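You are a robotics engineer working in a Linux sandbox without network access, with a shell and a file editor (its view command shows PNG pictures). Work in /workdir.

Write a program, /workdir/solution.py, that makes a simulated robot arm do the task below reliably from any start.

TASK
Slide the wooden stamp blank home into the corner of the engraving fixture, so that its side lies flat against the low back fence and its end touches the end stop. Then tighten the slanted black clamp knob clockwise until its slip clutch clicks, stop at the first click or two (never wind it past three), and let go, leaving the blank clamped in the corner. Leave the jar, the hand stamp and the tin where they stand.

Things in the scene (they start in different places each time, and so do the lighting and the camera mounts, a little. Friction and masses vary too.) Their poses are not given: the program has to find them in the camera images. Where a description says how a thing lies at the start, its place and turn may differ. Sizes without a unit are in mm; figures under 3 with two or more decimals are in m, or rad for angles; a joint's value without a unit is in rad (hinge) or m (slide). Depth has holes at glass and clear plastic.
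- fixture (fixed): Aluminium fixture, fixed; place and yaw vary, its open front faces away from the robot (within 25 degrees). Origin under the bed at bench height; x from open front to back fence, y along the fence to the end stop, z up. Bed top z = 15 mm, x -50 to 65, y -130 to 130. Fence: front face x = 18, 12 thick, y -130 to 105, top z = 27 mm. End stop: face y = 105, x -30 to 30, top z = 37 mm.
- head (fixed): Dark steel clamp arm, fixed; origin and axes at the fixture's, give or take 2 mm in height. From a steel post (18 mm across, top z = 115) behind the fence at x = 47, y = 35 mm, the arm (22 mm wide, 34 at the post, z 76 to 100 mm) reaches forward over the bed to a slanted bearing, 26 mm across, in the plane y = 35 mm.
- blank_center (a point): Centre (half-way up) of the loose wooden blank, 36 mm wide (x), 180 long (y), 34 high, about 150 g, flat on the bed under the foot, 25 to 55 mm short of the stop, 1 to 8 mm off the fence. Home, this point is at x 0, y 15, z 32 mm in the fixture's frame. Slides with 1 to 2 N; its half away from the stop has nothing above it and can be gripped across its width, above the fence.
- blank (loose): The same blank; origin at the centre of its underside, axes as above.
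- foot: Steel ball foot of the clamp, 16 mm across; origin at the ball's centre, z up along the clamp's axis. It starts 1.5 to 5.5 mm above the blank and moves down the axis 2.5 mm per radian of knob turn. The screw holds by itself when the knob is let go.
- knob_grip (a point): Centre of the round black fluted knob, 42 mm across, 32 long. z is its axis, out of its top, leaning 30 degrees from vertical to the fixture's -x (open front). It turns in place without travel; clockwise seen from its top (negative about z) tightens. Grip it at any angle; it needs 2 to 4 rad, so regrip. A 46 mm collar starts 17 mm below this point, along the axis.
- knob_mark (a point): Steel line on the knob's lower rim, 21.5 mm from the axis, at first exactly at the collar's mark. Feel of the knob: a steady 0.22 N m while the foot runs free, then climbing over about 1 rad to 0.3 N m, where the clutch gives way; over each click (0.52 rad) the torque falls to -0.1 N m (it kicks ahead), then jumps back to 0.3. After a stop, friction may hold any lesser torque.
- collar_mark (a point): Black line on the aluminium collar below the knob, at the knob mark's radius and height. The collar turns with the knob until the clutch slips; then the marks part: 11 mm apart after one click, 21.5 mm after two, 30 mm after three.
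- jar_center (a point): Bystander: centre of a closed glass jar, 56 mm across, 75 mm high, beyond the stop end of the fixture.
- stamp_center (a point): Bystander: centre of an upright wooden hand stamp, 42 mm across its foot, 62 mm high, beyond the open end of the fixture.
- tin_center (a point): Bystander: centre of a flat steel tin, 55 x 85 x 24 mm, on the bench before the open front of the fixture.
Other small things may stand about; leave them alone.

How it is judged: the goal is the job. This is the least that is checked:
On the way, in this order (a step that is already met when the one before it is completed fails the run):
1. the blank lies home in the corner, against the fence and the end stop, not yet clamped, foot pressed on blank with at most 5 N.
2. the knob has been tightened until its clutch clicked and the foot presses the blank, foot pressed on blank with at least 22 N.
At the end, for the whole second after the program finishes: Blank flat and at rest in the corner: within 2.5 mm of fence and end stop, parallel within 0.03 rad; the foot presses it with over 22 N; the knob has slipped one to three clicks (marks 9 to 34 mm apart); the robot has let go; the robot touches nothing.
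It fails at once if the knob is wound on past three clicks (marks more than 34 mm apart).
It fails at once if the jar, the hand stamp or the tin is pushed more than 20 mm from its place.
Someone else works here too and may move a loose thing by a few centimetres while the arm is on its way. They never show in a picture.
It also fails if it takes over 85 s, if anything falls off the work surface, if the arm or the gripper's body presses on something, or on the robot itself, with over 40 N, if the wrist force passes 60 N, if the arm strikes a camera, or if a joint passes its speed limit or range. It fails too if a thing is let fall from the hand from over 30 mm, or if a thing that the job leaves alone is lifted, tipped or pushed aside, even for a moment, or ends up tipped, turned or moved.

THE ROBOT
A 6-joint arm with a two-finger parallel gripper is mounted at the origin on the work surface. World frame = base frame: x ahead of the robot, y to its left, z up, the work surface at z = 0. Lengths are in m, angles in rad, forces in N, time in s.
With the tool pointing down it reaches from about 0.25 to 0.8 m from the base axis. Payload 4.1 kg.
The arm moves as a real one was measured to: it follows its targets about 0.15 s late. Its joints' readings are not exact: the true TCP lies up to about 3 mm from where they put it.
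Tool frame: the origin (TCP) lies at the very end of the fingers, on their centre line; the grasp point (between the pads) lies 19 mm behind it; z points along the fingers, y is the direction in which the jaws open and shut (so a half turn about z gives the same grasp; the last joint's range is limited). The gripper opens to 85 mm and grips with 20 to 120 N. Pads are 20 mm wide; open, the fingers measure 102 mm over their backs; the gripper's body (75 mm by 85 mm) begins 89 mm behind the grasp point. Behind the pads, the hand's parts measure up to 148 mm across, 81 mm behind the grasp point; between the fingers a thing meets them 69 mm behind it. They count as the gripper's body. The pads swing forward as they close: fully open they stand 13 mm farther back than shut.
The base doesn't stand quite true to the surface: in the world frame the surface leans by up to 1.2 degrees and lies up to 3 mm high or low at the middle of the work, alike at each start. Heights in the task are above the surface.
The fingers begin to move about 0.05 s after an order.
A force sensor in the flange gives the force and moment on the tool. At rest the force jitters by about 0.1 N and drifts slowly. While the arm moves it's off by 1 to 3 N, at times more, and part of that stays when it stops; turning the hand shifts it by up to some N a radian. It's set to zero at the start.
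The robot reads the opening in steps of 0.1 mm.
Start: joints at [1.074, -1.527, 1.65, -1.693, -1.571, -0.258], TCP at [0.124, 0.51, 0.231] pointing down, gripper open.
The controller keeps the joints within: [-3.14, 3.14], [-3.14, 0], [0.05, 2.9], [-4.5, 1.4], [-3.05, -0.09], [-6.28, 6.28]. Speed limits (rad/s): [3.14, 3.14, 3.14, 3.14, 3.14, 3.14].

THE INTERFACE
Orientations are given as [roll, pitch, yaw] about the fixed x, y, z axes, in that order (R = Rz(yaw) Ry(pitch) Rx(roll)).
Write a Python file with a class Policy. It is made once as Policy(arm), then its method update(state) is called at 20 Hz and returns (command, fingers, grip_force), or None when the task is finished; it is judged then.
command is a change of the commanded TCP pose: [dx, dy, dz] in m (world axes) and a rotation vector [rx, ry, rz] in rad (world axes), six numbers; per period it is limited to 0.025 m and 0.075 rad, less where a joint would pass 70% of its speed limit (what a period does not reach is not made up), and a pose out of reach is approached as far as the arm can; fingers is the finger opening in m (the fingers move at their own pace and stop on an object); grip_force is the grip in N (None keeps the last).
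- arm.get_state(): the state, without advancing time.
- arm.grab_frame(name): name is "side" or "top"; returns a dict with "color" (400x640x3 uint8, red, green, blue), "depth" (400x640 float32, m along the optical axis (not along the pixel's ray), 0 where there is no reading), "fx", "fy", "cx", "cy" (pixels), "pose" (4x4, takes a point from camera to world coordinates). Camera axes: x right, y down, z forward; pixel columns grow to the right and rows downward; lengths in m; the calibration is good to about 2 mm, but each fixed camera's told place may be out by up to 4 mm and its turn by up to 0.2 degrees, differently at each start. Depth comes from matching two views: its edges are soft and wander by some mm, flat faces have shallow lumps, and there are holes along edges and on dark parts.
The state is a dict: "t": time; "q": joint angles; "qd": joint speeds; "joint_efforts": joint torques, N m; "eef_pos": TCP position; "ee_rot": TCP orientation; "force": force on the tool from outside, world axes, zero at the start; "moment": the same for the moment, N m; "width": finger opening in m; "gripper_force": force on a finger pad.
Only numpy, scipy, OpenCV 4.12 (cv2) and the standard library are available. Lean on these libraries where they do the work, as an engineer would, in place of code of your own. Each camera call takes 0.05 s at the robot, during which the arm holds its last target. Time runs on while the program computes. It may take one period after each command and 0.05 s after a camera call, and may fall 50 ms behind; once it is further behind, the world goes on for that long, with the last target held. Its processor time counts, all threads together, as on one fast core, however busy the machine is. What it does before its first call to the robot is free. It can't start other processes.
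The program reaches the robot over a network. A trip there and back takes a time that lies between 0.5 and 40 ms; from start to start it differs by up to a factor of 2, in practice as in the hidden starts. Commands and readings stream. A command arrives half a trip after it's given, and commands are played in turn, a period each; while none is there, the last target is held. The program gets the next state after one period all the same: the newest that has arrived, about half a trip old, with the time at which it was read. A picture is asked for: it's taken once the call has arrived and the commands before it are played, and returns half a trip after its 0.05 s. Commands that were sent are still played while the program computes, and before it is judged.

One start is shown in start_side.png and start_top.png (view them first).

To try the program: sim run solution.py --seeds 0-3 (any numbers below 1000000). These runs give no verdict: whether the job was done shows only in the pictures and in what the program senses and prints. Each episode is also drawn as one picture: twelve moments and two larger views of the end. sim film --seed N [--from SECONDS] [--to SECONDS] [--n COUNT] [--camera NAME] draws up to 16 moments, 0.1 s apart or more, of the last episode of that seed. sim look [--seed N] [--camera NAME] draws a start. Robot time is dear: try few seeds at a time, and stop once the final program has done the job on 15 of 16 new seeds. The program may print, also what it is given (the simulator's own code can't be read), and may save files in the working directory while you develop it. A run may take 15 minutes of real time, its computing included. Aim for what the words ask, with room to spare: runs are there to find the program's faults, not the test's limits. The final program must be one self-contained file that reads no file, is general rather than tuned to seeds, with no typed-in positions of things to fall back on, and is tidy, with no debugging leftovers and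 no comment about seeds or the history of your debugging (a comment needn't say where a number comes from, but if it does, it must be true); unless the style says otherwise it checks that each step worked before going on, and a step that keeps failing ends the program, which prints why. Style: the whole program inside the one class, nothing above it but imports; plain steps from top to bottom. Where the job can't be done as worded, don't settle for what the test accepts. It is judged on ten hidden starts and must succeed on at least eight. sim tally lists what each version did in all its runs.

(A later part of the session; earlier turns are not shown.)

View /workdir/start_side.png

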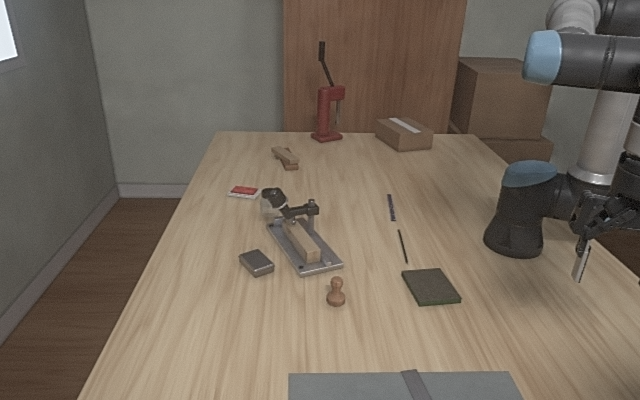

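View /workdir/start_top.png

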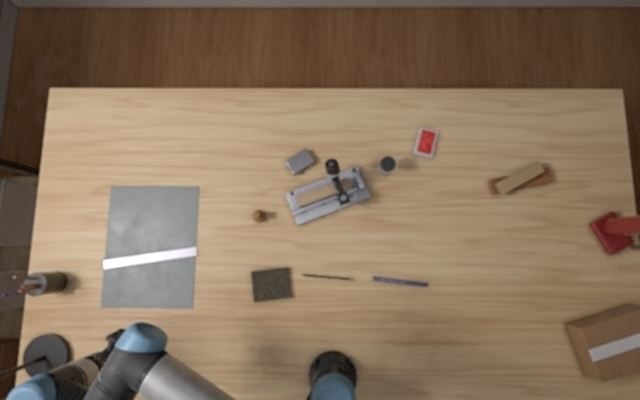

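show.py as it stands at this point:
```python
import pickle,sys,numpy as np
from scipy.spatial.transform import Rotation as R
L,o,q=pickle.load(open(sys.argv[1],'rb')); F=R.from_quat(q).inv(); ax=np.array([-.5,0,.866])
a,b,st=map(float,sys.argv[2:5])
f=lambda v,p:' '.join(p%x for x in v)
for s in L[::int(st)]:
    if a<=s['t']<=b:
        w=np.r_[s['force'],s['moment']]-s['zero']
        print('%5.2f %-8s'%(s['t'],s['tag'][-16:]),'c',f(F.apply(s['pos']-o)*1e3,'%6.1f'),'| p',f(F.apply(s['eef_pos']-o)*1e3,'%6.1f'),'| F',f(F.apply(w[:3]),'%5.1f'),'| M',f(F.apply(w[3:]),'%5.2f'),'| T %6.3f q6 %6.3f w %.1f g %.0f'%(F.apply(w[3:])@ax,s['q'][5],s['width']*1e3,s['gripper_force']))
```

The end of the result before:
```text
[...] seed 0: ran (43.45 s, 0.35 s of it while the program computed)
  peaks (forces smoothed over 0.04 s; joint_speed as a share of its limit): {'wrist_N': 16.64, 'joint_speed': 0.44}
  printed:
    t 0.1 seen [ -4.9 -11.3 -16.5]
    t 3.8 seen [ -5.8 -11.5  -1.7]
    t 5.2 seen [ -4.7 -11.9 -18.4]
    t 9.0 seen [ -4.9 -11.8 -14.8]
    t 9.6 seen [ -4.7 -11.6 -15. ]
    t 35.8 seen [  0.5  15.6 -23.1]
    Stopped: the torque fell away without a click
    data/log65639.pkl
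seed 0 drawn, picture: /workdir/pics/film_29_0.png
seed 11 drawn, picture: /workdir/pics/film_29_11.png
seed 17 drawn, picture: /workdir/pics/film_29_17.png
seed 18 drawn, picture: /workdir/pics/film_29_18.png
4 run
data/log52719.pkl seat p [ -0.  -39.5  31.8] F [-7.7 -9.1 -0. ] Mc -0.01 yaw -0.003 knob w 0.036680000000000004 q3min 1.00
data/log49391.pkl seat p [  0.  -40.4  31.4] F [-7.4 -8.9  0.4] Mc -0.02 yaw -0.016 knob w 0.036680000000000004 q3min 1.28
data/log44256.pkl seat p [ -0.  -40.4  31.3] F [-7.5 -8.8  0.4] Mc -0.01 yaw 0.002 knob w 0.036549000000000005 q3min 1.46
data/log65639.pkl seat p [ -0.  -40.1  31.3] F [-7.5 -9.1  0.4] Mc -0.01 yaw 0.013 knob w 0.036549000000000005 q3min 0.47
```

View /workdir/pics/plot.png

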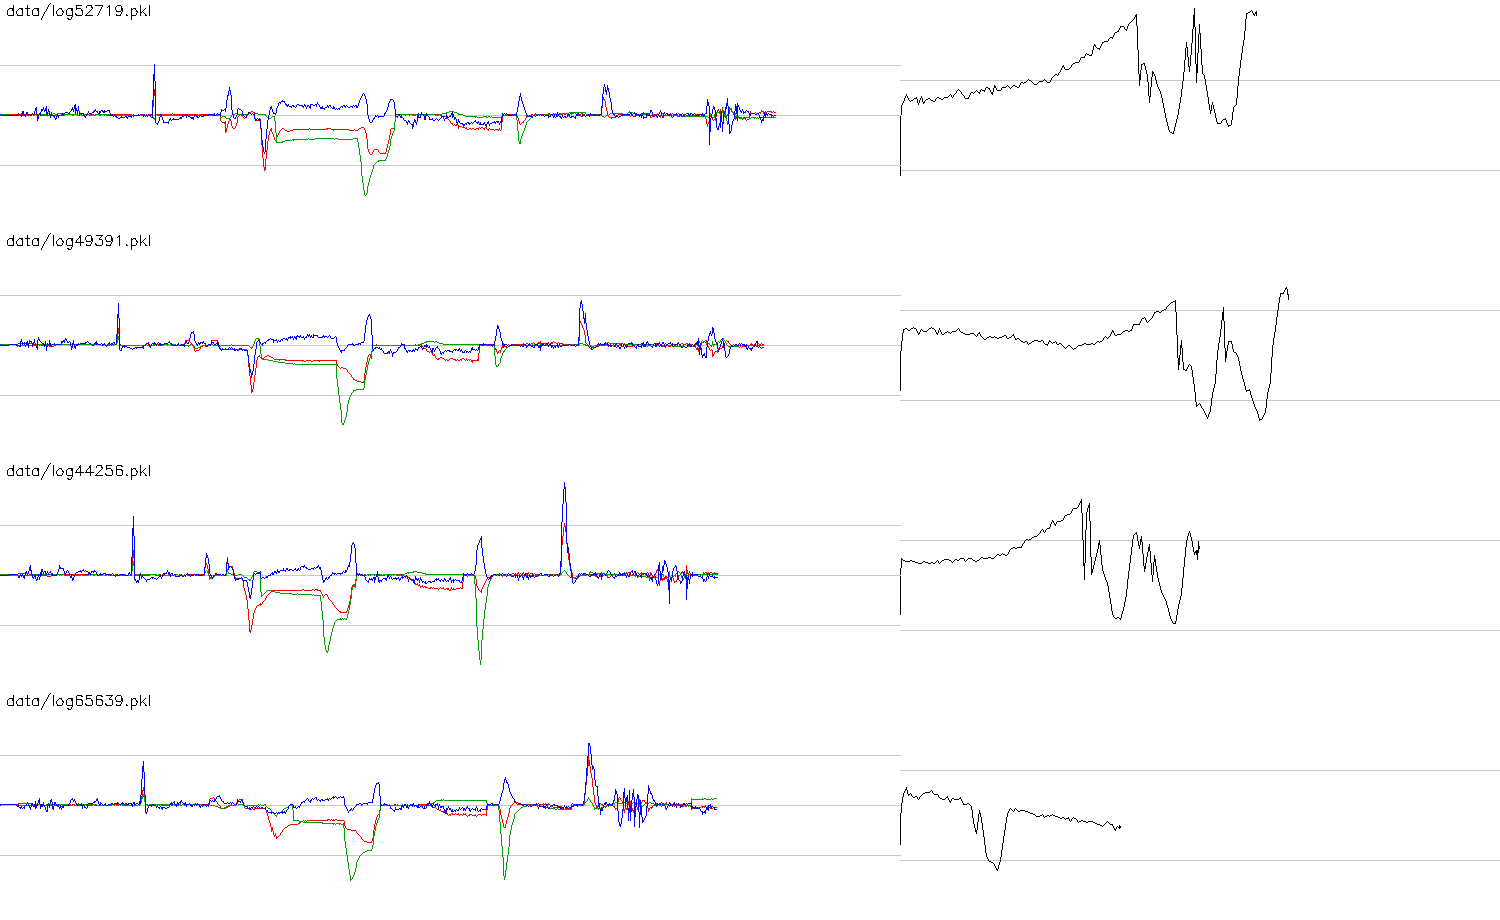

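```bash
cd /workdir; python3 show.py data/log65639.pkl 34.3 42 1 | cut -c1-6,23-
```

```bash
cd /workdir; python3 show.py data/log44256.pkl 37.8 41 1 | cut -c1-6,23-
```

```text
34.34  c  -48.2   33.0  132.9 | p  -48.2   33.0  132.9 | F  -0.2  -0.1   0.1 | M -0.01  0.01  0.00 | T  0.004 q6 -1.406 w 45.5 g 0
34.39  c  -48.2   33.0  132.9 | p  -48.1   33.0  133.0 | F   0.9   0.3   1.4 | M  0.02 -0.39  0.02 | T  0.006 q6 -1.406 w 44.5 g 1
34.44  c  -48.1   33.1  133.0 | p  -47.9   33.0  133.2 | F   2.7   0.8   3.2 | M  0.09 -1.17  0.07 | T  0.016 q6 -1.406 w 43.5 g 2
34.49  c  -48.0   33.1  133.1 | p  -47.8   33.0  133.4 | F   4.5   0.6   5.8 | M  0.16 -2.01  0.13 | T  0.030 q6 -1.406 w 42.4 g 3
34.54  c  -47.9   33.1  133.3 | p  -47.6   33.0  133.7 | F   6.5   0.8   8.6 | M  0.22 -2.83  0.17 | T  0.041 q6 -1.406 w 41.4 g 5
34.59  c  -47.7   33.1  133.5 | p  -47.4   33.0  134.0 | F   7.9   1.5  10.3 | M  0.27 -3.59  0.21 | T  0.047 q6 -1.406 w 40.5 g 6
34.64  c  -47.5   33.1  133.8 | p  -47.2   33.0  134.3 | F   8.8   1.5  11.7 | M  0.32 -4.08  0.24 | T  0.052 q6 -1.406 w 39.4 g 8
34.69  c  -47.3   33.2  134.0 | p  -47.1   33.0  134.5 | F   7.6   1.2  11.8 | M  0.26 -3.76  0.21 | T  0.050 q6 -1.406 w 38.6 g 19
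34.74  c  -47.2   33.2  134.2 | p  -47.1   33.0  134.5 | F   6.5   0.6  10.9 | M  0.18 -3.27  0.16 | T  0.048 q6 -1.406 w 38.6 g 19
34.79  c  -47.1   33.2  134.4 | p  -47.0   33.0  134.6 | F   5.6   0.3   8.8 | M  0.11 -2.72  0.11 | T  0.043 q6 -1.406 w 38.5 g 20
34.84  c  -47.0   33.2  134.6 | p  -47.0   33.0  134.7 | F   4.6   0.3   6.9 | M  0.04 -2.18  0.07 | T  0.043 q6 -1.406 w 38.5 g 20
34.89  c  -46.9   33.2  134.7 | p  -47.1   33.0  135.0 | F   2.1  -0.5   7.6 | M -0.04 -1.68  0.02 | T  0.033 q6 -1.406 w 36.5 g 50
34.94  c  -46.9   33.2  134.9 | p  -47.0   33.0  135.0 | F   1.2  -0.3   6.4 | M -0.11 -1.34 -0.04 | T  0.026 q6 -1.406 w 36.5 g 50
34.99  c  -46.9   33.2  135.0 | p  -47.0   33.0  135.0 | F   0.4  -0.8   5.7 | M -0.22 -0.99 -0.09 | T  0.034 q6 -1.406 w 36.5 g 50
35.04  c  -46.9   33.2  135.0 | p  -47.0   33.0  135.1 | F   0.4  -1.0   4.1 | M -0.21 -0.65 -0.08 | T  0.037 q6 -1.406 w 36.5 g 50
35.09  c  -46.9   33.1  135.1 | p  -46.9   33.0  135.1 | F  -0.5  -0.7   3.6 | M -0.18 -0.43 -0.06 | T  0.035 q6 -1.406 w 36.5 g 50
35.14  c  -46.9   33.1  135.2 | p  -46.9   33.0  135.2 | F  -0.9  -0.8   3.5 | M -0.19 -0.33 -0.07 | T  0.037 q6 -1.406 w 36.5 g 50
35.19  c  -46.9   33.1  135.2 | p  -46.9   33.0  135.2 | F   0.5  -0.7   0.3 | M -0.21 -0.09 -0.08 | T  0.034 q6 -1.406 w 36.5 g 50
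35.24  c  -46.9   33.1  135.2 | p  -46.9   33.0  135.2 | F   0.8  -0.1  -0.4 | M -0.13  0.04 -0.02 | T  0.051 q6 -1.406 w 36.5 g 50
35.29  c  -46.9   33.1  135.2 | p  -46.9   33.0  135.2 | F   0.2  -0.6   0.5 | M -0.18 -0.01 -0.04 | T  0.050 q6 -1.406 w 36.5 g 50
35.34  c  -46.9   33.1  135.2 | p  -46.9   33.0  135.2 | F   1.0  -0.6  -1.4 | M -0.22  0.17 -0.08 | T  0.043 q6 -1.406 w 36.5 g 50
35.39  c  -46.9   33.1  135.1 | p  -46.9   33.0  135.2 | F   0.4  -0.3  -0.3 | M -0.13  0.07 -0.02 | T  0.048 q6 -1.406 w 36.5 g 51
35.44  c  -46.9   33.1  135.1 | p  -46.9   33.0  135.2 | F   0.5  -0.1  -0.9 | M -0.13  0.16 -0.03 | T  0.040 q6 -1.406 w 36.5 g 50
35.49  c  -46.9   33.0  135.1 | p  -46.9   33.0  135.2 | F  -0.1  -0.4   0.0 | M -0.15  0.07 -0.04 | T  0.045 q6 -1.406 w 36.5 g 51
35.54  c  -46.9   33.0  135.1 | p  -46.9   33.0  135.2 | F  -0.1  -0.1   0.3 | M -0.11  0.07 -0.01 | T  0.050 q6 -1.406 w 36.5 g 50
35.59  c  -46.9   33.0  135.1 | p  -46.9   33.0  135.2 | F   0.0   0.1   0.7 | M -0.09  0.03  0.01 | T  0.053 q6 -1.405 w 36.5 g 51
35.64  c  -46.9   33.0  135.1 | p  -46.9   33.0  135.2 | F  -0.1  -0.3   0.3 | M -0.12  0.06 -0.01 | T  0.054 q6 -1.406 w 36.5 g 50
35.69  c  -46.9   33.0  135.1 | p  -46.9   33.0  135.2 | F  -0.2   0.1   0.6 | M -0.06  0.02  0.03 | T  0.052 q6 -1.405 w 36.5 g 51
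35.74  c  -46.9   33.0  135.1 | p  -46.9   33.0  135.2 | F   0.1   0.3   0.3 | M -0.07 -0.01  0.03 | T  0.061 q6 -1.405 w 36.5 g 51
35.79  c  -46.9   33.0  135.1 | p  -46.9   33.0  135.2 | F   0.5  -0.4   0.1 | M -0.09  0.03  0.02 | T  0.064 q6 -1.405 w 36.5 g 50
35.84 9   33.0  135.2 | p  -46.9   33.0  135.2 | F   0.1   0.2   0.5 | M -0.01 -0.00  0.05 | T  0.050 q6 -1.405 w 36.5 g 51
36.05 9   33.0  135.2 | p  -46.9   33.0  135.2 | F   0.3   0.2   0.0 | M -0.07  0.01  0.06 | T  0.091 q6 -1.405 w 36.5 g 50
36.10 9   33.0  135.2 | p  -46.9   33.0  135.2 | F   0.0   0.8   1.2 | M  0.04 -0.05  0.18 | T  0.132 q6 -1.400 w 36.5 g 50
36.15 9   33.0  135.2 | p  -46.9   33.0  135.2 | F   0.2   0.4   1.2 | M -0.06 -0.07  0.17 | T  0.178 q6 -1.387 w 36.5 g 50
36.20 9   33.0  135.3 | p  -46.9   33.0  135.2 | F  -1.0   1.1   3.0 | M  0.02 -0.21  0.26 | T  0.219 q6 -1.369 w 36.5 g 51
36.25 0   33.0  135.3 | p  -46.9   33.0  135.2 | F  -1.0   0.8   2.7 | M  0.01 -0.20  0.29 | T  0.241 q6 -1.348 w 36.5 g 51
36.30 0   33.1  135.3 | p  -46.9   33.0  135.2 | F  -0.9   0.5   1.8 | M -0.03 -0.15  0.23 | T  0.214 q6 -1.325 w 36.5 g 51
36.35 0   33.1  135.4 | p  -46.9   33.1  135.2 | F  -0.0   1.6   0.5 | M -0.03 -0.07  0.24 | T  0.223 q6 -1.301 w 36.5 g 51
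36.40 0   33.1  135.3 | p  -46.9   33.1  135.3 | F   0.8  -0.0  -2.8 | M -0.05  0.12  0.21 | T  0.209 q6 -1.277 w 36.5 g 51
36.45 9   33.1  135.2 | p  -47.0   33.1  135.3 | F   1.4   0.8  -4.2 | M -0.04  0.23  0.22 | T  0.211 q6 -1.252 w 36.5 g 51
36.50 9   33.1  135.1 | p  -47.0   33.1  135.3 | F   1.1   0.4  -4.5 | M -0.03  0.27  0.21 | T  0.202 q6 -1.228 w 36.5 g 51
36.55 9   33.1  135.1 | p  -47.0   33.1  135.3 | F   0.3   0.4  -3.8 | M -0.04  0.24  0.23 | T  0.214 q6 -1.203 w 36.5 g 51
36.60 9   33.1  135.0 | p  -47.0   33.1  135.3 | F   0.0   0.0  -2.5 | M -0.02  0.12  0.24 | T  0.221 q6 -1.178 w 36.5 g 51
36.65 9   33.1  135.0 | p  -46.9   33.1  135.2 | F  -1.0   1.0  -0.3 | M -0.01 -0.04  0.26 | T  0.225 q6 -1.153 w 36.5 g 51
36.70 9   33.1  135.1 | p  -46.9   33.1  135.2 | F  -1.5   0.8   1.3 | M -0.02 -0.09  0.25 | T  0.226 q6 -1.128 w 36.5 g 51
36.75 9   33.1  135.1 | p  -46.9   33.1  135.2 | F  -2.7   0.9   2.6 | M  0.02 -0.12  0.28 | T  0.231 q6 -1.103 w 36.5 g 51
36.80 9   33.1  135.1 | p  -46.9   33.1  135.2 | F  -1.4   0.5  -1.0 | M -0.01  0.14  0.25 | T  0.218 q6 -1.078 w 36.5 g 51
36.85 9   33.1  135.2 | p  -46.9   33.1  135.3 | F  -1.9   0.8   0.7 | M -0.03  0.01  0.24 | T  0.219 q6 -1.053 w 36.5 g 51
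36.90 0   33.1  135.2 | p  -46.9   33.1  135.2 | F  -2.7   0.6   1.0 | M -0.02 -0.04  0.23 | T  0.207 q6 -1.028 w 36.5 g 51
36.95 9   33.1  135.1 | p  -47.0   33.1  135.3 | F  -0.6  -0.0  -3.8 | M -0.04  0.27  0.21 | T  0.201 q6 -1.003 w 36.5 g 51
37.00 9   33.2  135.1 | p  -47.0   33.1  135.3 | F  -2.6   0.7  -0.5 | M -0.00  0.06  0.23 | T  0.200 q6 -0.978 w 36.5 g 51
37.05 0   33.2  135.2 | p  -46.9   33.2  135.2 | F  -3.8   1.3   1.5 | M  0.01 -0.05  0.25 | T  0.213 q6 -0.953 w 36.5 g 51
37.10 0   33.2  135.1 | p  -47.0   33.1  135.3 | F  -1.0   1.2  -4.1 | M -0.00  0.27  0.22 | T  0.193 q6 -0.928 w 36.5 g 51
37.15 0   33.2  135.1 | p  -47.0   33.1  135.3 | F  -2.1   1.3  -0.6 | M -0.00  0.04  0.24 | T  0.206 q6 -0.903 w 36.5 g 51
37.20 0   33.2  135.2 | p  -47.0   33.2  135.2 | F  -3.3   1.9   0.1 | M -0.01 -0.04  0.23 | T  0.200 q6 -0.878 w 36.5 g 51
37.25 0   33.2  135.2 | p  -46.9   33.2  135.2 | F  -4.2   1.3   1.7 | M  0.01 -0.05  0.24 | T  0.201 q6 -0.853 w 36.5 g 51
37.30 0   33.2  135.2 | p  -46.9   33.2  135.3 | F  -2.9   1.3  -1.2 | M  0.04  0.06  0.26 | T  0.209 q6 -0.828 w 36.5 g 51
37.35 0   33.2  135.2 | p  -47.0   33.1  135.3 | F  -0.7   0.9  -5.3 | M -0.01  0.30  0.21 | T  0.185 q6 -0.803 w 36.5 g 51
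37.40 0   33.2  135.1 | p  -47.0   33.2  135.3 | F  -2.6   1.0  -2.1 | M -0.02  0.06  0.20 | T  0.186 q6 -0.778 w 36.5 g 51
37.45 0   33.2  135.1 | p  -47.0   33.2  135.3 | F  -2.8   1.3  -1.5 | M -0.03 -0.04  0.20 | T  0.187 q6 -0.753 w 36.5 g 51
37.50 0   33.2  135.2 | p  -47.0   33.2  135.2 | F  -4.1   1.8   0.1 | M -0.03 -0.12  0.19 | T  0.177 q6 -0.728 w 36.5 g 51
37.55 0   33.2  135.2 | p  -47.0   33.1  135.2 | F  -4.7   1.4  -0.2 | M -0.02  0.01  0.14 | T  0.127 q6 -0.703 w 36.5 g 51
37.60 0   33.2  135.1 | p  -47.0   33.1  135.3 | F  -1.7   0.8  -6.1 | M -0.14  0.38  0.02 | T  0.088 q6 -0.678 w 36.5 g 51
37.65 0   33.2  135.1 | p  -47.0   33.2  135.3 | F  -2.7   1.9  -1.3 | M -0.03 -0.03  0.17 | T  0.166 q6 -0.653 w 36.5 g 51
37.70 0   33.2  135.2 | p  -47.0   33.1  135.3 | F  -3.4   1.8  -1.1 | M -0.02 -0.12  0.14 | T  0.135 q6 -0.628 w 36.5 g 51
37.75 0   33.2  135.1 | p  -47.0   33.1  135.2 | F  -3.0   1.6  -2.9 | M -0.05  0.08  0.04 | T  0.064 q6 -0.603 w 36.5 g 51
37.80 0   33.2  135.1 | p  -47.0   33.1  135.2 | F  -1.7   0.9  -5.1 | M -0.07  0.26 -0.03 | T  0.011 q6 -0.578 w 36.5 g 51
37.85 0   33.2  135.0 | p  -47.0   33.1  135.2 | F  -1.8   1.7  -4.9 | M -0.03  0.27 -0.02 | T -0.005 q6 -0.553 w 36.5 g 51
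37.90 0   33.2  134.9 | p  -47.0   33.1  135.2 | F  -1.7   2.2  -4.4 | M  0.02  0.22  0.00 | T -0.009 q6 -0.528 w 36.5 g 51
37.95 9   33.2  134.9 | p  -47.0   33.1  135.2 | F  -2.9   1.4  -4.4 | M  0.06  0.20  0.02 | T -0.014 q6 -0.503 w 36.5 g 51
38.00 9   33.2  134.8 | p  -47.0   33.1  135.2 | F  -3.0   1.5  -4.2 | M  0.07  0.17 -0.00 | T -0.036 q6 -0.478 w 36.5 g 51
38.05 9   33.2  134.8 | p  -47.0   33.1  135.2 | F  -3.2   2.5  -2.8 | M  0.09  0.03  0.05 | T -0.003 q6 -0.453 w 36.5 g 51
38.10 9   33.3  134.8 | p  -47.0   33.1  135.2 | F  -3.6   2.6  -1.8 | M  0.10 -0.05  0.11 | T  0.046 q6 -0.428 w 36.5 g 51
38.15 0   33.3  134.9 | p  -46.9   33.1  135.2 | F  -5.5   2.6   1.5 | M  0.03 -0.21  0.15 | T  0.111 q6 -0.403 w 36.5 g 51
38.20 0   33.3  135.0 | p  -46.9   33.2  135.2 | F  -4.9   2.9   0.8 | M  0.04 -0.23  0.20 | T  0.151 q6 -0.378 w 36.5 g 51
38.25 0   33.3  135.0 | p  -46.9   33.2  135.2 | F  -4.7   3.4   0.2 | M  0.02 -0.22  0.21 | T  0.171 q6 -0.353 w 36.5 g 51
38.30 0   33.3  135.1 | p  -46.9   33.2  135.2 | F  -5.0   2.5  -0.6 | M -0.01 -0.18  0.18 | T  0.163 q6 -0.328 w 36.5 g 51
38.35 0   33.3  135.1 | p  -46.9   33.2  135.2 | F  -4.9   2.9  -0.2 | M -0.02 -0.15  0.18 | T  0.171 q6 -0.303 w 36.5 g 51
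38.40 0   33.3  135.2 | p  -46.9   33.2  135.2 | F  -4.8   3.7  -0.8 | M -0.02 -0.12  0.18 | T  0.163 q6 -0.278 w 36.5 g 51
38.45 0   33.3  135.2 | p  -46.9   33.2  135.3 | F  -4.7   3.1  -1.7 | M -0.02 -0.09  0.18 | T  0.165 q6 -0.253 w 36.5 g 51
38.50 0   33.3  135.2 | p  -46.9   33.2  135.3 | F  -4.6   3.4  -1.7 | M -0.04 -0.07  0.17 | T  0.164 q6 -0.228 w 36.5 g 51
38.55 0   33.3  135.2 | p  -46.9   33.2  135.3 | F  -4.4   3.5  -1.9 | M -0.03 -0.06  0.17 | T  0.160 q6 -0.203 w 36.5 g 51
38.60 0   33.3  135.2 | p  -46.9   33.2  135.3 | F  -4.2   3.7  -2.9 | M -0.03 -0.05  0.16 | T  0.157 q6 -0.178 w 36.5 g 51
38.65 0   33.3  135.2 | p  -46.9   33.2  135.3 | F  -4.6   3.4  -2.9 | M -0.05 -0.04  0.15 | T  0.154 q6 -0.153 w 36.5 g 51
38.70 0   33.3  135.2 | p  -46.9   33.2  135.3 | F  -5.4   3.7  -2.8 | M -0.04 -0.02  0.15 | T  0.151 q6 -0.128 w 36.5 g 51
38.75 0   33.3  135.2 | p  -46.9   33.2  135.3 | F  -5.1   3.5  -2.9 | M -0.04 -0.02  0.15 | T  0.146 q6 -0.103 w 36.5 g 51
38.80 0   33.3  135.2 | p  -46.9   33.2  135.3 | F  -5.3   3.8  -2.6 | M -0.04 -0.01  0.15 | T  0.146 q6 -0.078 w 36.5 g 51
38.85 0   33.3  135.2 | p  -46.9   33.2  135.3 | F  -5.1   4.3  -2.8 | M -0.04 -0.02  0.15 | T  0.153 q6 -0.053 w 36.5 g 51
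38.90 0   33.3  135.2 | p  -46.9   33.2  135.3 | F  -5.2   4.4  -2.3 | M -0.06 -0.01  0.13 | T  0.143 q6 -0.028 w 36.5 g 51
38.95 0   33.3  135.2 | p  -46.9   33.2  135.3 | F  -5.2   3.6  -2.6 | M -0.07 -0.02  0.13 | T  0.150 q6 -0.003 w 36.5 g 51
39.00 0   33.3  135.2 | p  -46.9   33.2  135.3 | F  -4.7   4.6  -2.5 | M -0.06 -0.03  0.14 | T  0.145 q6  0.022 w 36.5 g 51
39.05 0   33.3  135.2 | p  -46.9   33.2  135.3 | F  -5.0   4.5  -2.5 | M -0.06 -0.02  0.14 | T  0.152 q6  0.047 w 36.5 g 51
39.10 0   33.3  135.2 | p  -46.9   33.1  135.3 | F  -4.3   4.1  -2.5 | M -0.08 -0.05  0.12 | T  0.146 q6  0.072 w 36.5 g 51
39.15 0   33.3  135.2 | p  -46.9   33.2  135.3 | F  -4.7   4.4  -3.3 | M -0.07  0.01  0.13 | T  0.145 q6  0.097 w 36.5 g 51
39.20 0   33.3  135.2 | p  -46.9   33.1  135.3 | F  -4.4   5.1  -3.6 | M -0.06  0.00  0.12 | T  0.139 q6  0.122 w 36.5 g 51
39.25 0   33.3  135.2 | p  -46.9   33.1  135.3 | F  -4.6   5.3  -3.1 | M -0.06  0.01  0.13 | T  0.141 q6  0.147 w 36.5 g 51
39.30 0   33.3  135.2 | p  -46.9   33.1  135.3 | F  -5.0   5.4  -3.0 | M -0.06 -0.00  0.12 | T  0.136 q6  0.172 w 36.5 g 51
39.35 0   33.3  135.2 | p  -46.9   33.1  135.3 | F  -4.6   5.2  -2.9 | M -0.08 -0.02  0.12 | T  0.141 q6  0.197 w 36.5 g 51
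39.40 0   33.3  135.2 | p  -46.9   33.1  135.3 | F  -5.5   6.0  -2.4 | M -0.07  0.00  0.11 | T  0.129 q6  0.222 w 36.5 g 51
39.45 0   33.3  135.2 | p  -46.9   33.1  135.3 | F  -4.8   6.3  -2.4 | M -0.07 -0.01  0.13 | T  0.143 q6  0.247 w 36.5 g 51
39.50 0   33.3  135.2 | p  -46.9   33.1  135.3 | F  -4.6   6.0  -2.9 | M -0.08 -0.00  0.11 | T  0.134 q6  0.272 w 36.5 g 51
39.55 0   33.3  135.2 | p  -46.9   33.1  135.3 | F  -5.3   5.9  -3.3 | M -0.08  0.01  0.10 | T  0.124 q6  0.297 w 36.5 g 51
39.60 0   33.3  135.2 | p  -46.9   33.1  135.3 | F  -5.0   5.9  -2.6 | M -0.08 -0.01  0.11 | T  0.132 q6  0.322 w 36.5 g 51
39.65 0   33.3  135.2 | p  -46.9   33.1  135.3 | F  -5.1   6.1  -2.8 | M -0.08 -0.00  0.10 | T  0.127 q6  0.347 w 36.5 g 51
39.70 0   33.3  135.2 | p  -46.9   33.1  135.3 | F  -5.8   6.3  -2.7 | M -0.09  0.01  0.09 | T  0.125 q6  0.372 w 36.5 g 51
39.75 0   33.3  135.2 | p  -46.9   33.1  135.3 | F  -5.3   6.9  -2.9 | M -0.08 -0.00  0.10 | T  0.129 q6  0.397 w 36.5 g 51
39.80 0   33.3  135.2 | p  -46.9   33.1  135.3 | F  -4.6   7.0  -3.3 | M -0.09  0.00  0.10 | T  0.130 q6  0.422 w 36.5 g 51
39.85 0   33.3  135.2 | p  -46.9   33.1  135.3 | F  -5.1   7.0  -2.8 | M -0.09  0.00  0.09 | T  0.125 q6  0.447 w 36.5 g 51
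39.90 0   33.3  135.2 | p  -46.9   33.1  135.3 | F  -5.5   6.8  -2.8 | M -0.08  0.01  0.09 | T  0.120 q6  0.472 w 36.5 g 51
39.95 0   33.3  135.2 | p  -46.9   33.1  135.3 | F  -5.1   7.0  -3.0 | M -0.09  0.01  0.09 | T  0.118 q6  0.497 w 36.5 g 51
40.00 0   33.3  135.2 | p  -46.9   33.1  135.3 | F  -5.1   6.9  -3.1 | M -0.09  0.03  0.08 | T  0.112 q6  0.522 w 36.5 g 51
40.05 0   33.3  135.2 | p  -46.9   33.1  135.3 | F  -4.3   7.0  -3.0 | M -0.10  0.02  0.09 | T  0.122 q6  0.547 w 36.5 g 51
40.10 0   33.3  135.2 | p  -46.9   33.1  135.3 | F  -4.5   8.0  -2.9 | M -0.09  0.00  0.09 | T  0.128 q6  0.572 w 36.5 g 51
40.15 0   33.3  135.2 | p  -46.9   33.1  135.3 | F  -4.6   7.7  -3.0 | M -0.09  0.01  0.08 | T  0.118 q6  0.597 w 36.5 g 51
40.20 -47.0   33.3  135.2 | p  -46.9   33.0  135.3 | F  -5.0   7.7  -2.4 | M -0.09  0.01  0.08 | T  0.119 q6  0.622 w 36.5 g 51
40.25 -47.0   33.3  135.2 | p  -46.9   33.0  135.3 | F  -4.5   8.4  -2.3 | M -0.08  0.01  0.07 | T  0.098 q6  0.647 w 36.5 g 51
40.30 -47.0   33.3  135.2 | p  -46.9   33.0  135.3 | F  -4.2   7.7  -2.6 | M -0.09 -0.00  0.08 | T  0.111 q6  0.666 w 36.5 g 51
40.35 -47.0   33.3  135.2 | p  -46.9   33.0  135.3 | F  -5.1   8.1  -2.7 | M -0.11  0.01  0.07 | T  0.110 q6  0.679 w 36.5 g 51
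40.40 -47.0   33.3  135.2 | p  -46.9   33.0  135.3 | F  -4.8   8.0  -2.4 | M -0.10  0.01  0.06 | T  0.106 q6  0.686 w 36.5 g 51
40.45 -47.0   33.3  135.2 | p  -46.9   33.0  135.3 | F  -4.5   8.0  -2.5 | M -0.10 -0.00  0.07 | T  0.114 q6  0.690 w 36.5 g 51
40.50 -47.0   33.3  135.2 | p  -46.9   33.0  135.3 | F  -4.6   8.1  -2.4 | M -0.11  0.01  0.07 | T  0.113 q6  0.692 w 36.5 g 51
40.55 -47.0   33.3  135.2 | p  -46.9   33.1  135.3 | F  -4.8   8.0  -2.4 | M -0.10 -0.00  0.07 | T  0.109 q6  0.693 w 36.5 g 51
40.60 47.0   33.3  135.2 | p  -46.9   33.0  135.3 | F  -4.5   7.6  -2.3 | M -0.11 -0.01  0.06 | T  0.106 q6  0.693 w 36.5 g 51
40.65 47.0   33.3  135.2 | p  -46.9   33.0  135.3 | F  -4.6   8.0  -2.2 | M -0.11 -0.00  0.07 | T  0.111 q6  0.694 w 36.5 g 51
40.70 47.0   33.3  135.2 | p  -46.7   33.0  135.0 | F  -5.2  10.1  -3.7 | M  0.35  0.20  0.07 | T -0.111 q6  0.694 w 42.4 g 0
40.75 47.0   33.3  135.2 | p  -46.9   33.2  135.1 | F  -5.5  10.1  -3.0 | M  0.34  0.21  0.08 | T -0.100 q6  0.694 w 49.9 g 0
40.80 47.0   33.3  135.2 | p  -47.0   33.3  135.2 | F  -5.4   9.9  -3.2 | M  0.34  0.21  0.08 | T -0.106 q6  0.694 w 57.4 g 0
40.85 47.0   33.3  135.2 | p  -47.0   33.3  135.2 | F  -5.1   9.7  -3.4 | M  0.33  0.20  0.07 | T -0.105 q6  0.694 w 65.0 g 0
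40.90 47.0   33.3  135.2 | p  -47.0   33.3  135.2 | F  -5.5   9.8  -3.0 | M  0.34  0.20  0.08 | T -0.106 q6  0.694 w 72.4 g 0
40.95 47.0   33.3  135.2 | p  -47.0   33.3  135.2 | F  -5.0  10.0  -3.2 | M  0.34  0.20  0.08 | T -0.103 q6  0.694 w 79.9 g 0
41.00 47.0   33.3  135.2 | p  -47.0   33.3  135.2 | F  -5.1   9.7  -3.5 | M  0.34  0.21  0.07 | T -0.106 q6  0.694 w 84.8 g 0
41.05 47.0   33.3  135.2 | p  -47.0   33.3  135.2 | F  -5.4   9.8  -3.4 | M  0.34  0.20  0.07 | T -0.112 q6  0.694 w 85.0 g 0
41.10 46.7   33.3  136.3 | p  -47.0   33.3  135.2 | F  -5.1   9.9  -3.3 | M  0.34  0.21  0.07 | T -0.105 q6  0.694 w 85.0 g 0
41.15 45.8   33.3  139.5 | p  -47.0   33.3  135.2 | F  -5.0   9.7  -3.1 | M  0.33  0.22  0.07 | T -0.105 q6  0.694 w 85.0 g 0
41.20 44.4   33.3  144.6 | p  -46.9   33.3  135.4 | F  -5.2   9.6  -3.7 | M  0.34  0.25  0.07 | T -0.109 q6  0.694 w 85.0 g 0
41.25 42.5   33.3  151.4 | p  -46.6   33.3  136.3 | F  -5.6   9.9  -4.4 | M  0.34  0.28  0.07 | T -0.111 q6  0.694 w 85.0 g 0
41.30 40.2   33.3  159.3 | p  -45.9   33.3  138.4 | F  -6.2   9.8  -4.7 | M  0.35  0.32  0.07 | T -0.116 q6  0.695 w 85.0 g 0
41.35 37.8   33.3  168.1 | p  -44.9   33.3  142.1 | F  -6.0   9.6  -5.1 | M  0.33  0.32  0.06 | T -0.114 q6  0.695 w 85.0 g 0
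41.40 35.3   33.3  177.1 | p  -43.4   33.3  147.3 | F  -5.9  10.2  -4.6 | M  0.34  0.29  0.08 | T -0.101 q6  0.695 w 85.0 g 0
41.45 32.8   33.3  185.9 | p  -41.6   33.3  153.9 | F  -6.8  10.3  -5.0 | M  0.35  0.29  0.08 | T -0.106 q6  0.695 w 85.0 g 0
41.50 30.6   33.3  193.8 | p  -39.6   33.3  161.6 | F  -5.4   9.8  -4.8 | M  0.35  0.26  0.07 | T -0.112 q6  0.696 w 85.0 g 0
41.55 28.7   33.3  200.6 | p  -37.3   33.3  169.9 | F  -5.3  10.3  -3.3 | M  0.34  0.23  0.08 | T -0.099 q6  0.696 w 85.0 g 0
41.60 27.2   33.3  205.7 | p  -35.1   33.3  178.3 | F  -5.9   9.9  -3.7 | M  0.34  0.22  0.06 | T -0.113 q6  0.697 w 85.0 g 0
41.65 26.3   33.3  208.9 | p  -32.9   33.3  186.3 | F  -5.1  10.4  -4.0 | M  0.34  0.18  0.07 | T -0.114 q6  0.697 w 85.0 g 0
41.70 26.0   33.3  210.0 | p  -30.9   33.3  193.6 | F  -6.0  10.1  -3.2 | M  0.34  0.16  0.07 | T -0.109 q6  0.698 w 85.0 g 0
41.75 26.0   33.3  210.0 | p  -29.2   33.2  199.6 | F  -5.4   9.5  -2.9 | M  0.34  0.14  0.07 | T -0.110 q6  0.698 w 85.0 g 0
41.80 26.0   33.3  210.0 | p  -28.0   33.2  204.1 | F  -5.3  10.3  -2.5 | M  0.35  0.14  0.07 | T -0.117 q6  0.699 w 85.0 g 0
41.85 26.0   33.3  210.0 | p  -27.2   33.2  206.9 | F  -4.6  10.4  -3.3 | M  0.35  0.16  0.08 | T -0.109 q6  0.699 w 85.0 g 0
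41.90 26.0   33.3  210.0 | p  -26.7   33.2  208.4 | F  -5.7  10.3  -3.1 | M  0.35  0.19  0.07 | T -0.111 q6  0.699 w 85.0 g 0
41.95 26.0   33.3  210.0 | p  -26.4   33.3  209.2 | F  -5.8  10.3  -3.5 | M  0.35  0.21  0.07 | T -0.111 q6  0.699 w 85.0 g 0
42.00 26.0   33.3  210.0 | p  -26.2   33.3  209.6 | F  -5.8   9.9  -3.4 | M  0.36  0.23  0.07 | T -0.119 q6  0.699 w 85.0 g 0
```

```text
37.81 2   31.9  133.8 | p  -47.2   31.8  133.8 | F   2.2  -2.7   1.6 | M -0.25 -0.08  0.28 | T  0.368 q6  0.073 w 36.5 g 50
37.86 2   31.9  133.8 | p  -47.2   31.8  133.8 | F   2.6  -3.0   1.7 | M -0.27 -0.08  0.28 | T  0.381 q6  0.098 w 36.5 g 50
37.91 2   31.9  133.8 | p  -47.2   31.8  133.8 | F   2.5  -2.5   1.6 | M -0.28 -0.09  0.28 | T  0.384 q6  0.123 w 36.5 g 50
37.96 2   31.9  133.8 | p  -47.2   31.8  133.8 | F   1.9  -2.8   1.4 | M -0.29 -0.08  0.28 | T  0.390 q6  0.148 w 36.5 g 50
38.01 2   31.8  133.8 | p  -47.2   31.8  133.8 | F   2.8  -3.5   1.5 | M -0.30 -0.08  0.29 | T  0.403 q6  0.173 w 36.5 g 50
38.06 2   31.8  133.8 | p  -47.2   31.8  133.8 | F   2.6  -3.2   1.5 | M -0.31 -0.07  0.29 | T  0.406 q6  0.198 w 36.5 g 50
38.11 2   31.8  133.8 | p  -47.2   31.8  133.8 | F   2.8  -3.1   1.0 | M -0.32 -0.07  0.29 | T  0.412 q6  0.223 w 36.5 g 50
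38.16 2   31.8  133.8 | p  -47.2   31.8  133.8 | F   2.2  -3.3   1.1 | M -0.34 -0.06  0.31 | T  0.435 q6  0.248 w 36.5 g 50
38.21 2   31.8  133.8 | p  -47.3   31.8  133.8 | F   0.5  -3.3   0.8 | M -0.26  0.29  0.05 | T  0.168 q6  0.273 w 36.5 g 50
38.26 2   31.8  133.8 | p  -47.2   31.7  133.8 | F   2.3  -3.8   0.6 | M -0.35 -0.03  0.25 | T  0.388 q6  0.298 w 36.5 g 50
38.31 2   31.8  133.8 | p  -47.2   31.7  133.8 | F   1.9  -4.0   0.4 | M -0.35  0.01  0.28 | T  0.420 q6  0.323 w 36.5 g 50
38.36 2   31.8  133.8 | p  -47.3   31.7  133.8 | F   1.6  -3.9  -0.3 | M -0.23  0.26  0.08 | T  0.185 q6  0.349 w 36.5 g 50
38.41 2   31.8  133.7 | p  -47.2   31.7  133.8 | F   1.2  -3.8   0.4 | M -0.24  0.20  0.11 | T  0.221 q6  0.374 w 36.5 g 50
38.46 2   31.7  133.7 | p  -47.2   31.7  133.8 | F   1.6  -3.4   0.6 | M -0.25  0.13  0.16 | T  0.261 q6  0.398 w 36.5 g 50
38.51 2   31.7  133.7 | p  -47.2   31.7  133.8 | F   1.8  -4.1   1.2 | M -0.26  0.07  0.20 | T  0.298 q6  0.424 w 36.5 g 50
38.56 2   31.7  133.7 | p  -47.3   31.7  133.8 | F   1.7  -3.8   0.6 | M -0.22  0.06  0.11 | T  0.203 q6  0.449 w 36.5 g 50
38.61 2   31.7  133.7 | p  -47.3   31.7  133.8 | F   2.2  -3.9  -0.7 | M -0.21  0.03  0.08 | T  0.173 q6  0.474 w 36.5 g 50
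38.66 2   31.7  133.7 | p  -47.3   31.7  133.8 | F   2.8  -3.6  -1.2 | M -0.19  0.01  0.07 | T  0.158 q6  0.499 w 36.5 g 50
38.71 1   31.7  133.6 | p  -47.4   31.7  133.8 | F   2.3  -3.2  -0.8 | M -0.10  0.10  0.05 | T  0.098 q6  0.524 w 36.5 g 50
38.76 2   31.7  133.7 | p  -47.3   31.7  133.8 | F   0.6  -2.8   2.7 | M -0.02  0.12  0.05 | T  0.053 q6  0.549 w 36.5 g 51
38.81 2   31.7  133.7 | p  -47.3   31.7  133.7 | F  -0.2  -3.4   3.6 | M -0.00  0.13  0.04 | T  0.037 q6  0.574 w 36.5 g 51
38.86 2   31.7  133.7 | p  -47.3   31.7  133.8 | F   1.7  -3.2   0.4 | M -0.01  0.23  0.04 | T  0.043 q6  0.599 w 36.5 g 51
38.91 2   31.7  133.7 | p  -47.4   31.7  133.8 | F   1.5  -3.5  -0.1 | M  0.02  0.12  0.05 | T  0.035 q6  0.624 w 36.5 g 50
38.96 2   31.7  133.7 | p  -47.4   31.7  133.8 | F   0.6  -3.4   2.7 | M  0.00  0.04  0.08 | T  0.068 q6  0.649 w 36.5 g 51
39.01 3   31.7  133.7 | p  -47.3   31.7  133.7 | F   0.6  -3.1   2.3 | M -0.05  0.00  0.11 | T  0.118 q6  0.674 w 36.5 g 51
39.06 3   31.7  133.8 | p  -47.3   31.7  133.8 | F   0.9  -2.9   1.7 | M -0.11  0.05  0.15 | T  0.186 q6  0.699 w 36.5 g 51
39.11 3   31.7  133.8 | p  -47.3   31.7  133.8 | F   0.4  -3.8   3.5 | M -0.26 -0.18  0.15 | T  0.262 q6  0.724 w 36.5 g 51
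39.16 3   31.7  133.9 | p  -47.3   31.7  133.8 | F   1.3  -4.3   3.7 | M -0.34 -0.31  0.17 | T  0.316 q6  0.749 w 36.5 g 51
39.21 3   31.7  133.9 | p  -47.3   31.6  133.8 | F   1.2  -4.7   2.9 | M -0.29 -0.20  0.20 | T  0.324 q6  0.774 w 36.5 g 51
39.26 3   31.7  133.9 | p  -47.3   31.6  133.8 | F   0.1  -4.4   2.4 | M -0.24  0.10  0.18 | T  0.273 q6  0.799 w 36.5 g 51
39.31 3   31.7  133.9 | p  -47.3   31.6  133.9 | F   2.0  -4.6   1.1 | M -0.27  0.09  0.21 | T  0.313 q6  0.824 w 36.4 g 51
39.36 3   31.7  133.8 | p  -47.3   31.6  133.9 | F   3.0  -3.6  -4.4 | M -0.00  0.63  0.23 | T  0.195 q6  0.849 w 36.4 g 51
39.41 3   31.7  133.8 | p  -47.3   31.6  133.8 | F   1.5  -4.3  -0.7 | M -0.20  0.22  0.18 | T  0.252 q6  0.874 w 36.4 g 51
39.46 3   31.7  133.8 | p  -47.3   31.6  133.8 | F   0.8  -4.8  -0.0 | M -0.24  0.17  0.19 | T  0.285 q6  0.899 w 36.4 g 51
39.51 4   31.7  133.7 | p  -47.3   31.6  133.8 | F   0.2  -4.4  -0.7 | M -0.08  0.43  0.14 | T  0.161 q6  0.924 w 36.4 g 51
39.56 4   31.6  133.7 | p  -47.4   31.6  133.8 | F   1.0  -4.0   1.1 | M -0.19  0.05  0.18 | T  0.247 q6  0.949 w 36.4 g 51
39.61 4   31.6  133.8 | p  -47.4   31.6  133.8 | F   1.0  -4.2   2.5 | M -0.18  0.03  0.10 | T  0.181 q6  0.974 w 36.4 g 51
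39.66 4   31.6  133.8 | p  -47.4   31.7  133.8 | F   0.1  -4.2   2.5 | M -0.12  0.14  0.09 | T  0.138 q6  0.999 w 36.4 g 51
39.71 4   31.6  133.8 | p  -47.4   31.7  133.7 | F   0.2  -4.3   2.7 | M -0.11  0.09  0.07 | T  0.119 q6  1.024 w 36.4 g 51
39.76 5   31.6  133.9 | p  -47.4   31.7  133.7 | F  -0.1  -4.2   2.5 | M -0.06  0.05  0.08 | T  0.100 q6  1.049 w 36.4 g 51
39.81 5   31.6  133.9 | p  -47.4   31.7  133.7 | F  -0.1  -4.4   2.3 | M  0.05  0.08  0.10 | T  0.068 q6  1.074 w 36.4 g 51
39.86 5   31.6  133.9 | p  -47.4   31.7  133.8 | F   0.7  -3.4   1.0 | M  0.12  0.13  0.12 | T  0.040 q6  1.099 w 36.4 g 51
39.91 5   31.7  133.9 | p  -47.5   31.7  133.8 | F   1.5  -2.8   0.0 | M  0.15  0.16  0.11 | T  0.020 q6  1.124 w 36.4 g 51
39.96 5   31.7  133.9 | p  -47.5   31.7  133.8 | F   1.5  -3.5  -0.2 | M  0.13  0.17  0.10 | T  0.021 q6  1.149 w 36.4 g 51
40.01 5   31.7  133.8 | p  -47.5   31.7  133.8 | F   1.6  -3.8  -0.5 | M  0.05  0.16  0.12 | T  0.079 q6  1.174 w 36.4 g 51
40.06 5   31.7  133.8 | p  -47.4   31.7  133.8 | F   1.9  -3.8  -0.8 | M -0.00  0.16  0.14 | T  0.121 q6  1.199 w 36.4 g 51
40.11 5   31.7  133.8 | p  -47.4   31.7  133.8 | F   1.4  -4.7  -0.9 | M -0.16  0.13  0.13 | T  0.190 q6  1.224 w 36.4 g 51
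40.16 5   31.7  133.8 | p  -47.4   31.6  133.8 | F   1.2  -4.6  -0.6 | M -0.31 -0.03  0.16 | T  0.294 q6  1.249 w 36.4 g 51
40.21 5   31.7  133.8 | p  -47.5   31.6  133.8 | F   1.4  -5.3   1.0 | M -0.37 -0.12  0.17 | T  0.329 q6  1.274 w 36.4 g 51
40.26 -47.5   31.7  133.8 | p  -47.5   31.6  133.8 | F   0.5  -5.0   1.0 | M -0.25 -0.08  0.21 | T  0.305 q6  1.299 w 36.4 g 51
40.31 -47.5   31.7  133.8 | p  -47.4   31.6  133.8 | F  -0.0  -4.3  -0.1 | M -0.11  0.22  0.22 | T  0.250 q6  1.323 w 36.4 g 51
40.36 -47.5   31.7  133.8 | p  -47.5   31.6  133.8 | F   0.8  -4.2   0.4 | M -0.13  0.02  0.23 | T  0.266 q6  1.343 w 36.4 g 51
40.41 -47.5   31.7  133.8 | p  -47.5   31.6  133.8 | F   2.9  -4.4  -4.4 | M -0.07  0.25  0.23 | T  0.236 q6  1.355 w 36.4 g 51
40.46 -47.5   31.7  133.8 | p  -47.5   31.6  133.8 | F   1.4  -4.7  -0.0 | M -0.18 -0.01  0.24 | T  0.296 q6  1.362 w 36.4 g 51
40.51 -47.5   31.7  133.8 | p  -47.5   31.6  133.8 | F   1.1  -4.9   0.5 | M -0.17 -0.02  0.21 | T  0.268 q6  1.366 w 36.4 g 51
40.56 -47.5   31.7  133.8 | p  -47.5   31.6  133.8 | F   1.4  -4.6  -1.4 | M -0.12  0.08  0.23 | T  0.257 q6  1.368 w 36.4 g 51
40.61 -47.5   31.7  133.8 | p  -47.5   31.6  133.8 | F   1.1  -4.3   0.5 | M -0.16 -0.02  0.23 | T  0.278 q6  1.369 w 36.4 g 51
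40.66 47.5   31.7  133.8 | p  -47.5   31.6  133.8 | F   1.0  -4.6   0.6 | M -0.17  0.03  0.23 | T  0.282 q6  1.370 w 36.4 g 51
40.71 47.5   31.7  133.8 | p  -47.5   31.6  133.7 | F   0.6  -4.7   1.0 | M -0.17 -0.02  0.21 | T  0.267 q6  1.370 w 36.4 g 51
40.76 47.5   31.7  133.8 | p  -47.2   31.6  133.6 | F   1.4  -3.2   0.2 | M  0.06 -0.04  0.09 | T  0.051 q6  1.371 w 42.4 g 0
40.81 47.5   31.7  133.8 | p  -47.4   31.6  133.7 | F   0.6  -3.7   0.4 | M  0.01  0.01  0.06 | T  0.048 q6  1.371 w 49.9 g 0
40.86 47.5   31.7  133.8 | p  -47.5   31.6  133.7 | F   0.5  -3.6   0.4 | M -0.01 -0.01  0.06 | T  0.053 q6  1.371 w 57.4 g 0
40.91 47.5   31.7  133.8 | p  -47.5   31.7  133.8 | F   0.8  -3.9   0.6 | M  0.01 -0.00  0.05 | T  0.040 q6  1.371 w 64.8 g 0
40.96 47.5   31.7  133.8 | p  -47.5   31.7  133.8 | F   0.8  -3.8   0.6 | M  0.01  0.00  0.05 | T  0.043 q6  1.371 w 72.4 g 0
```

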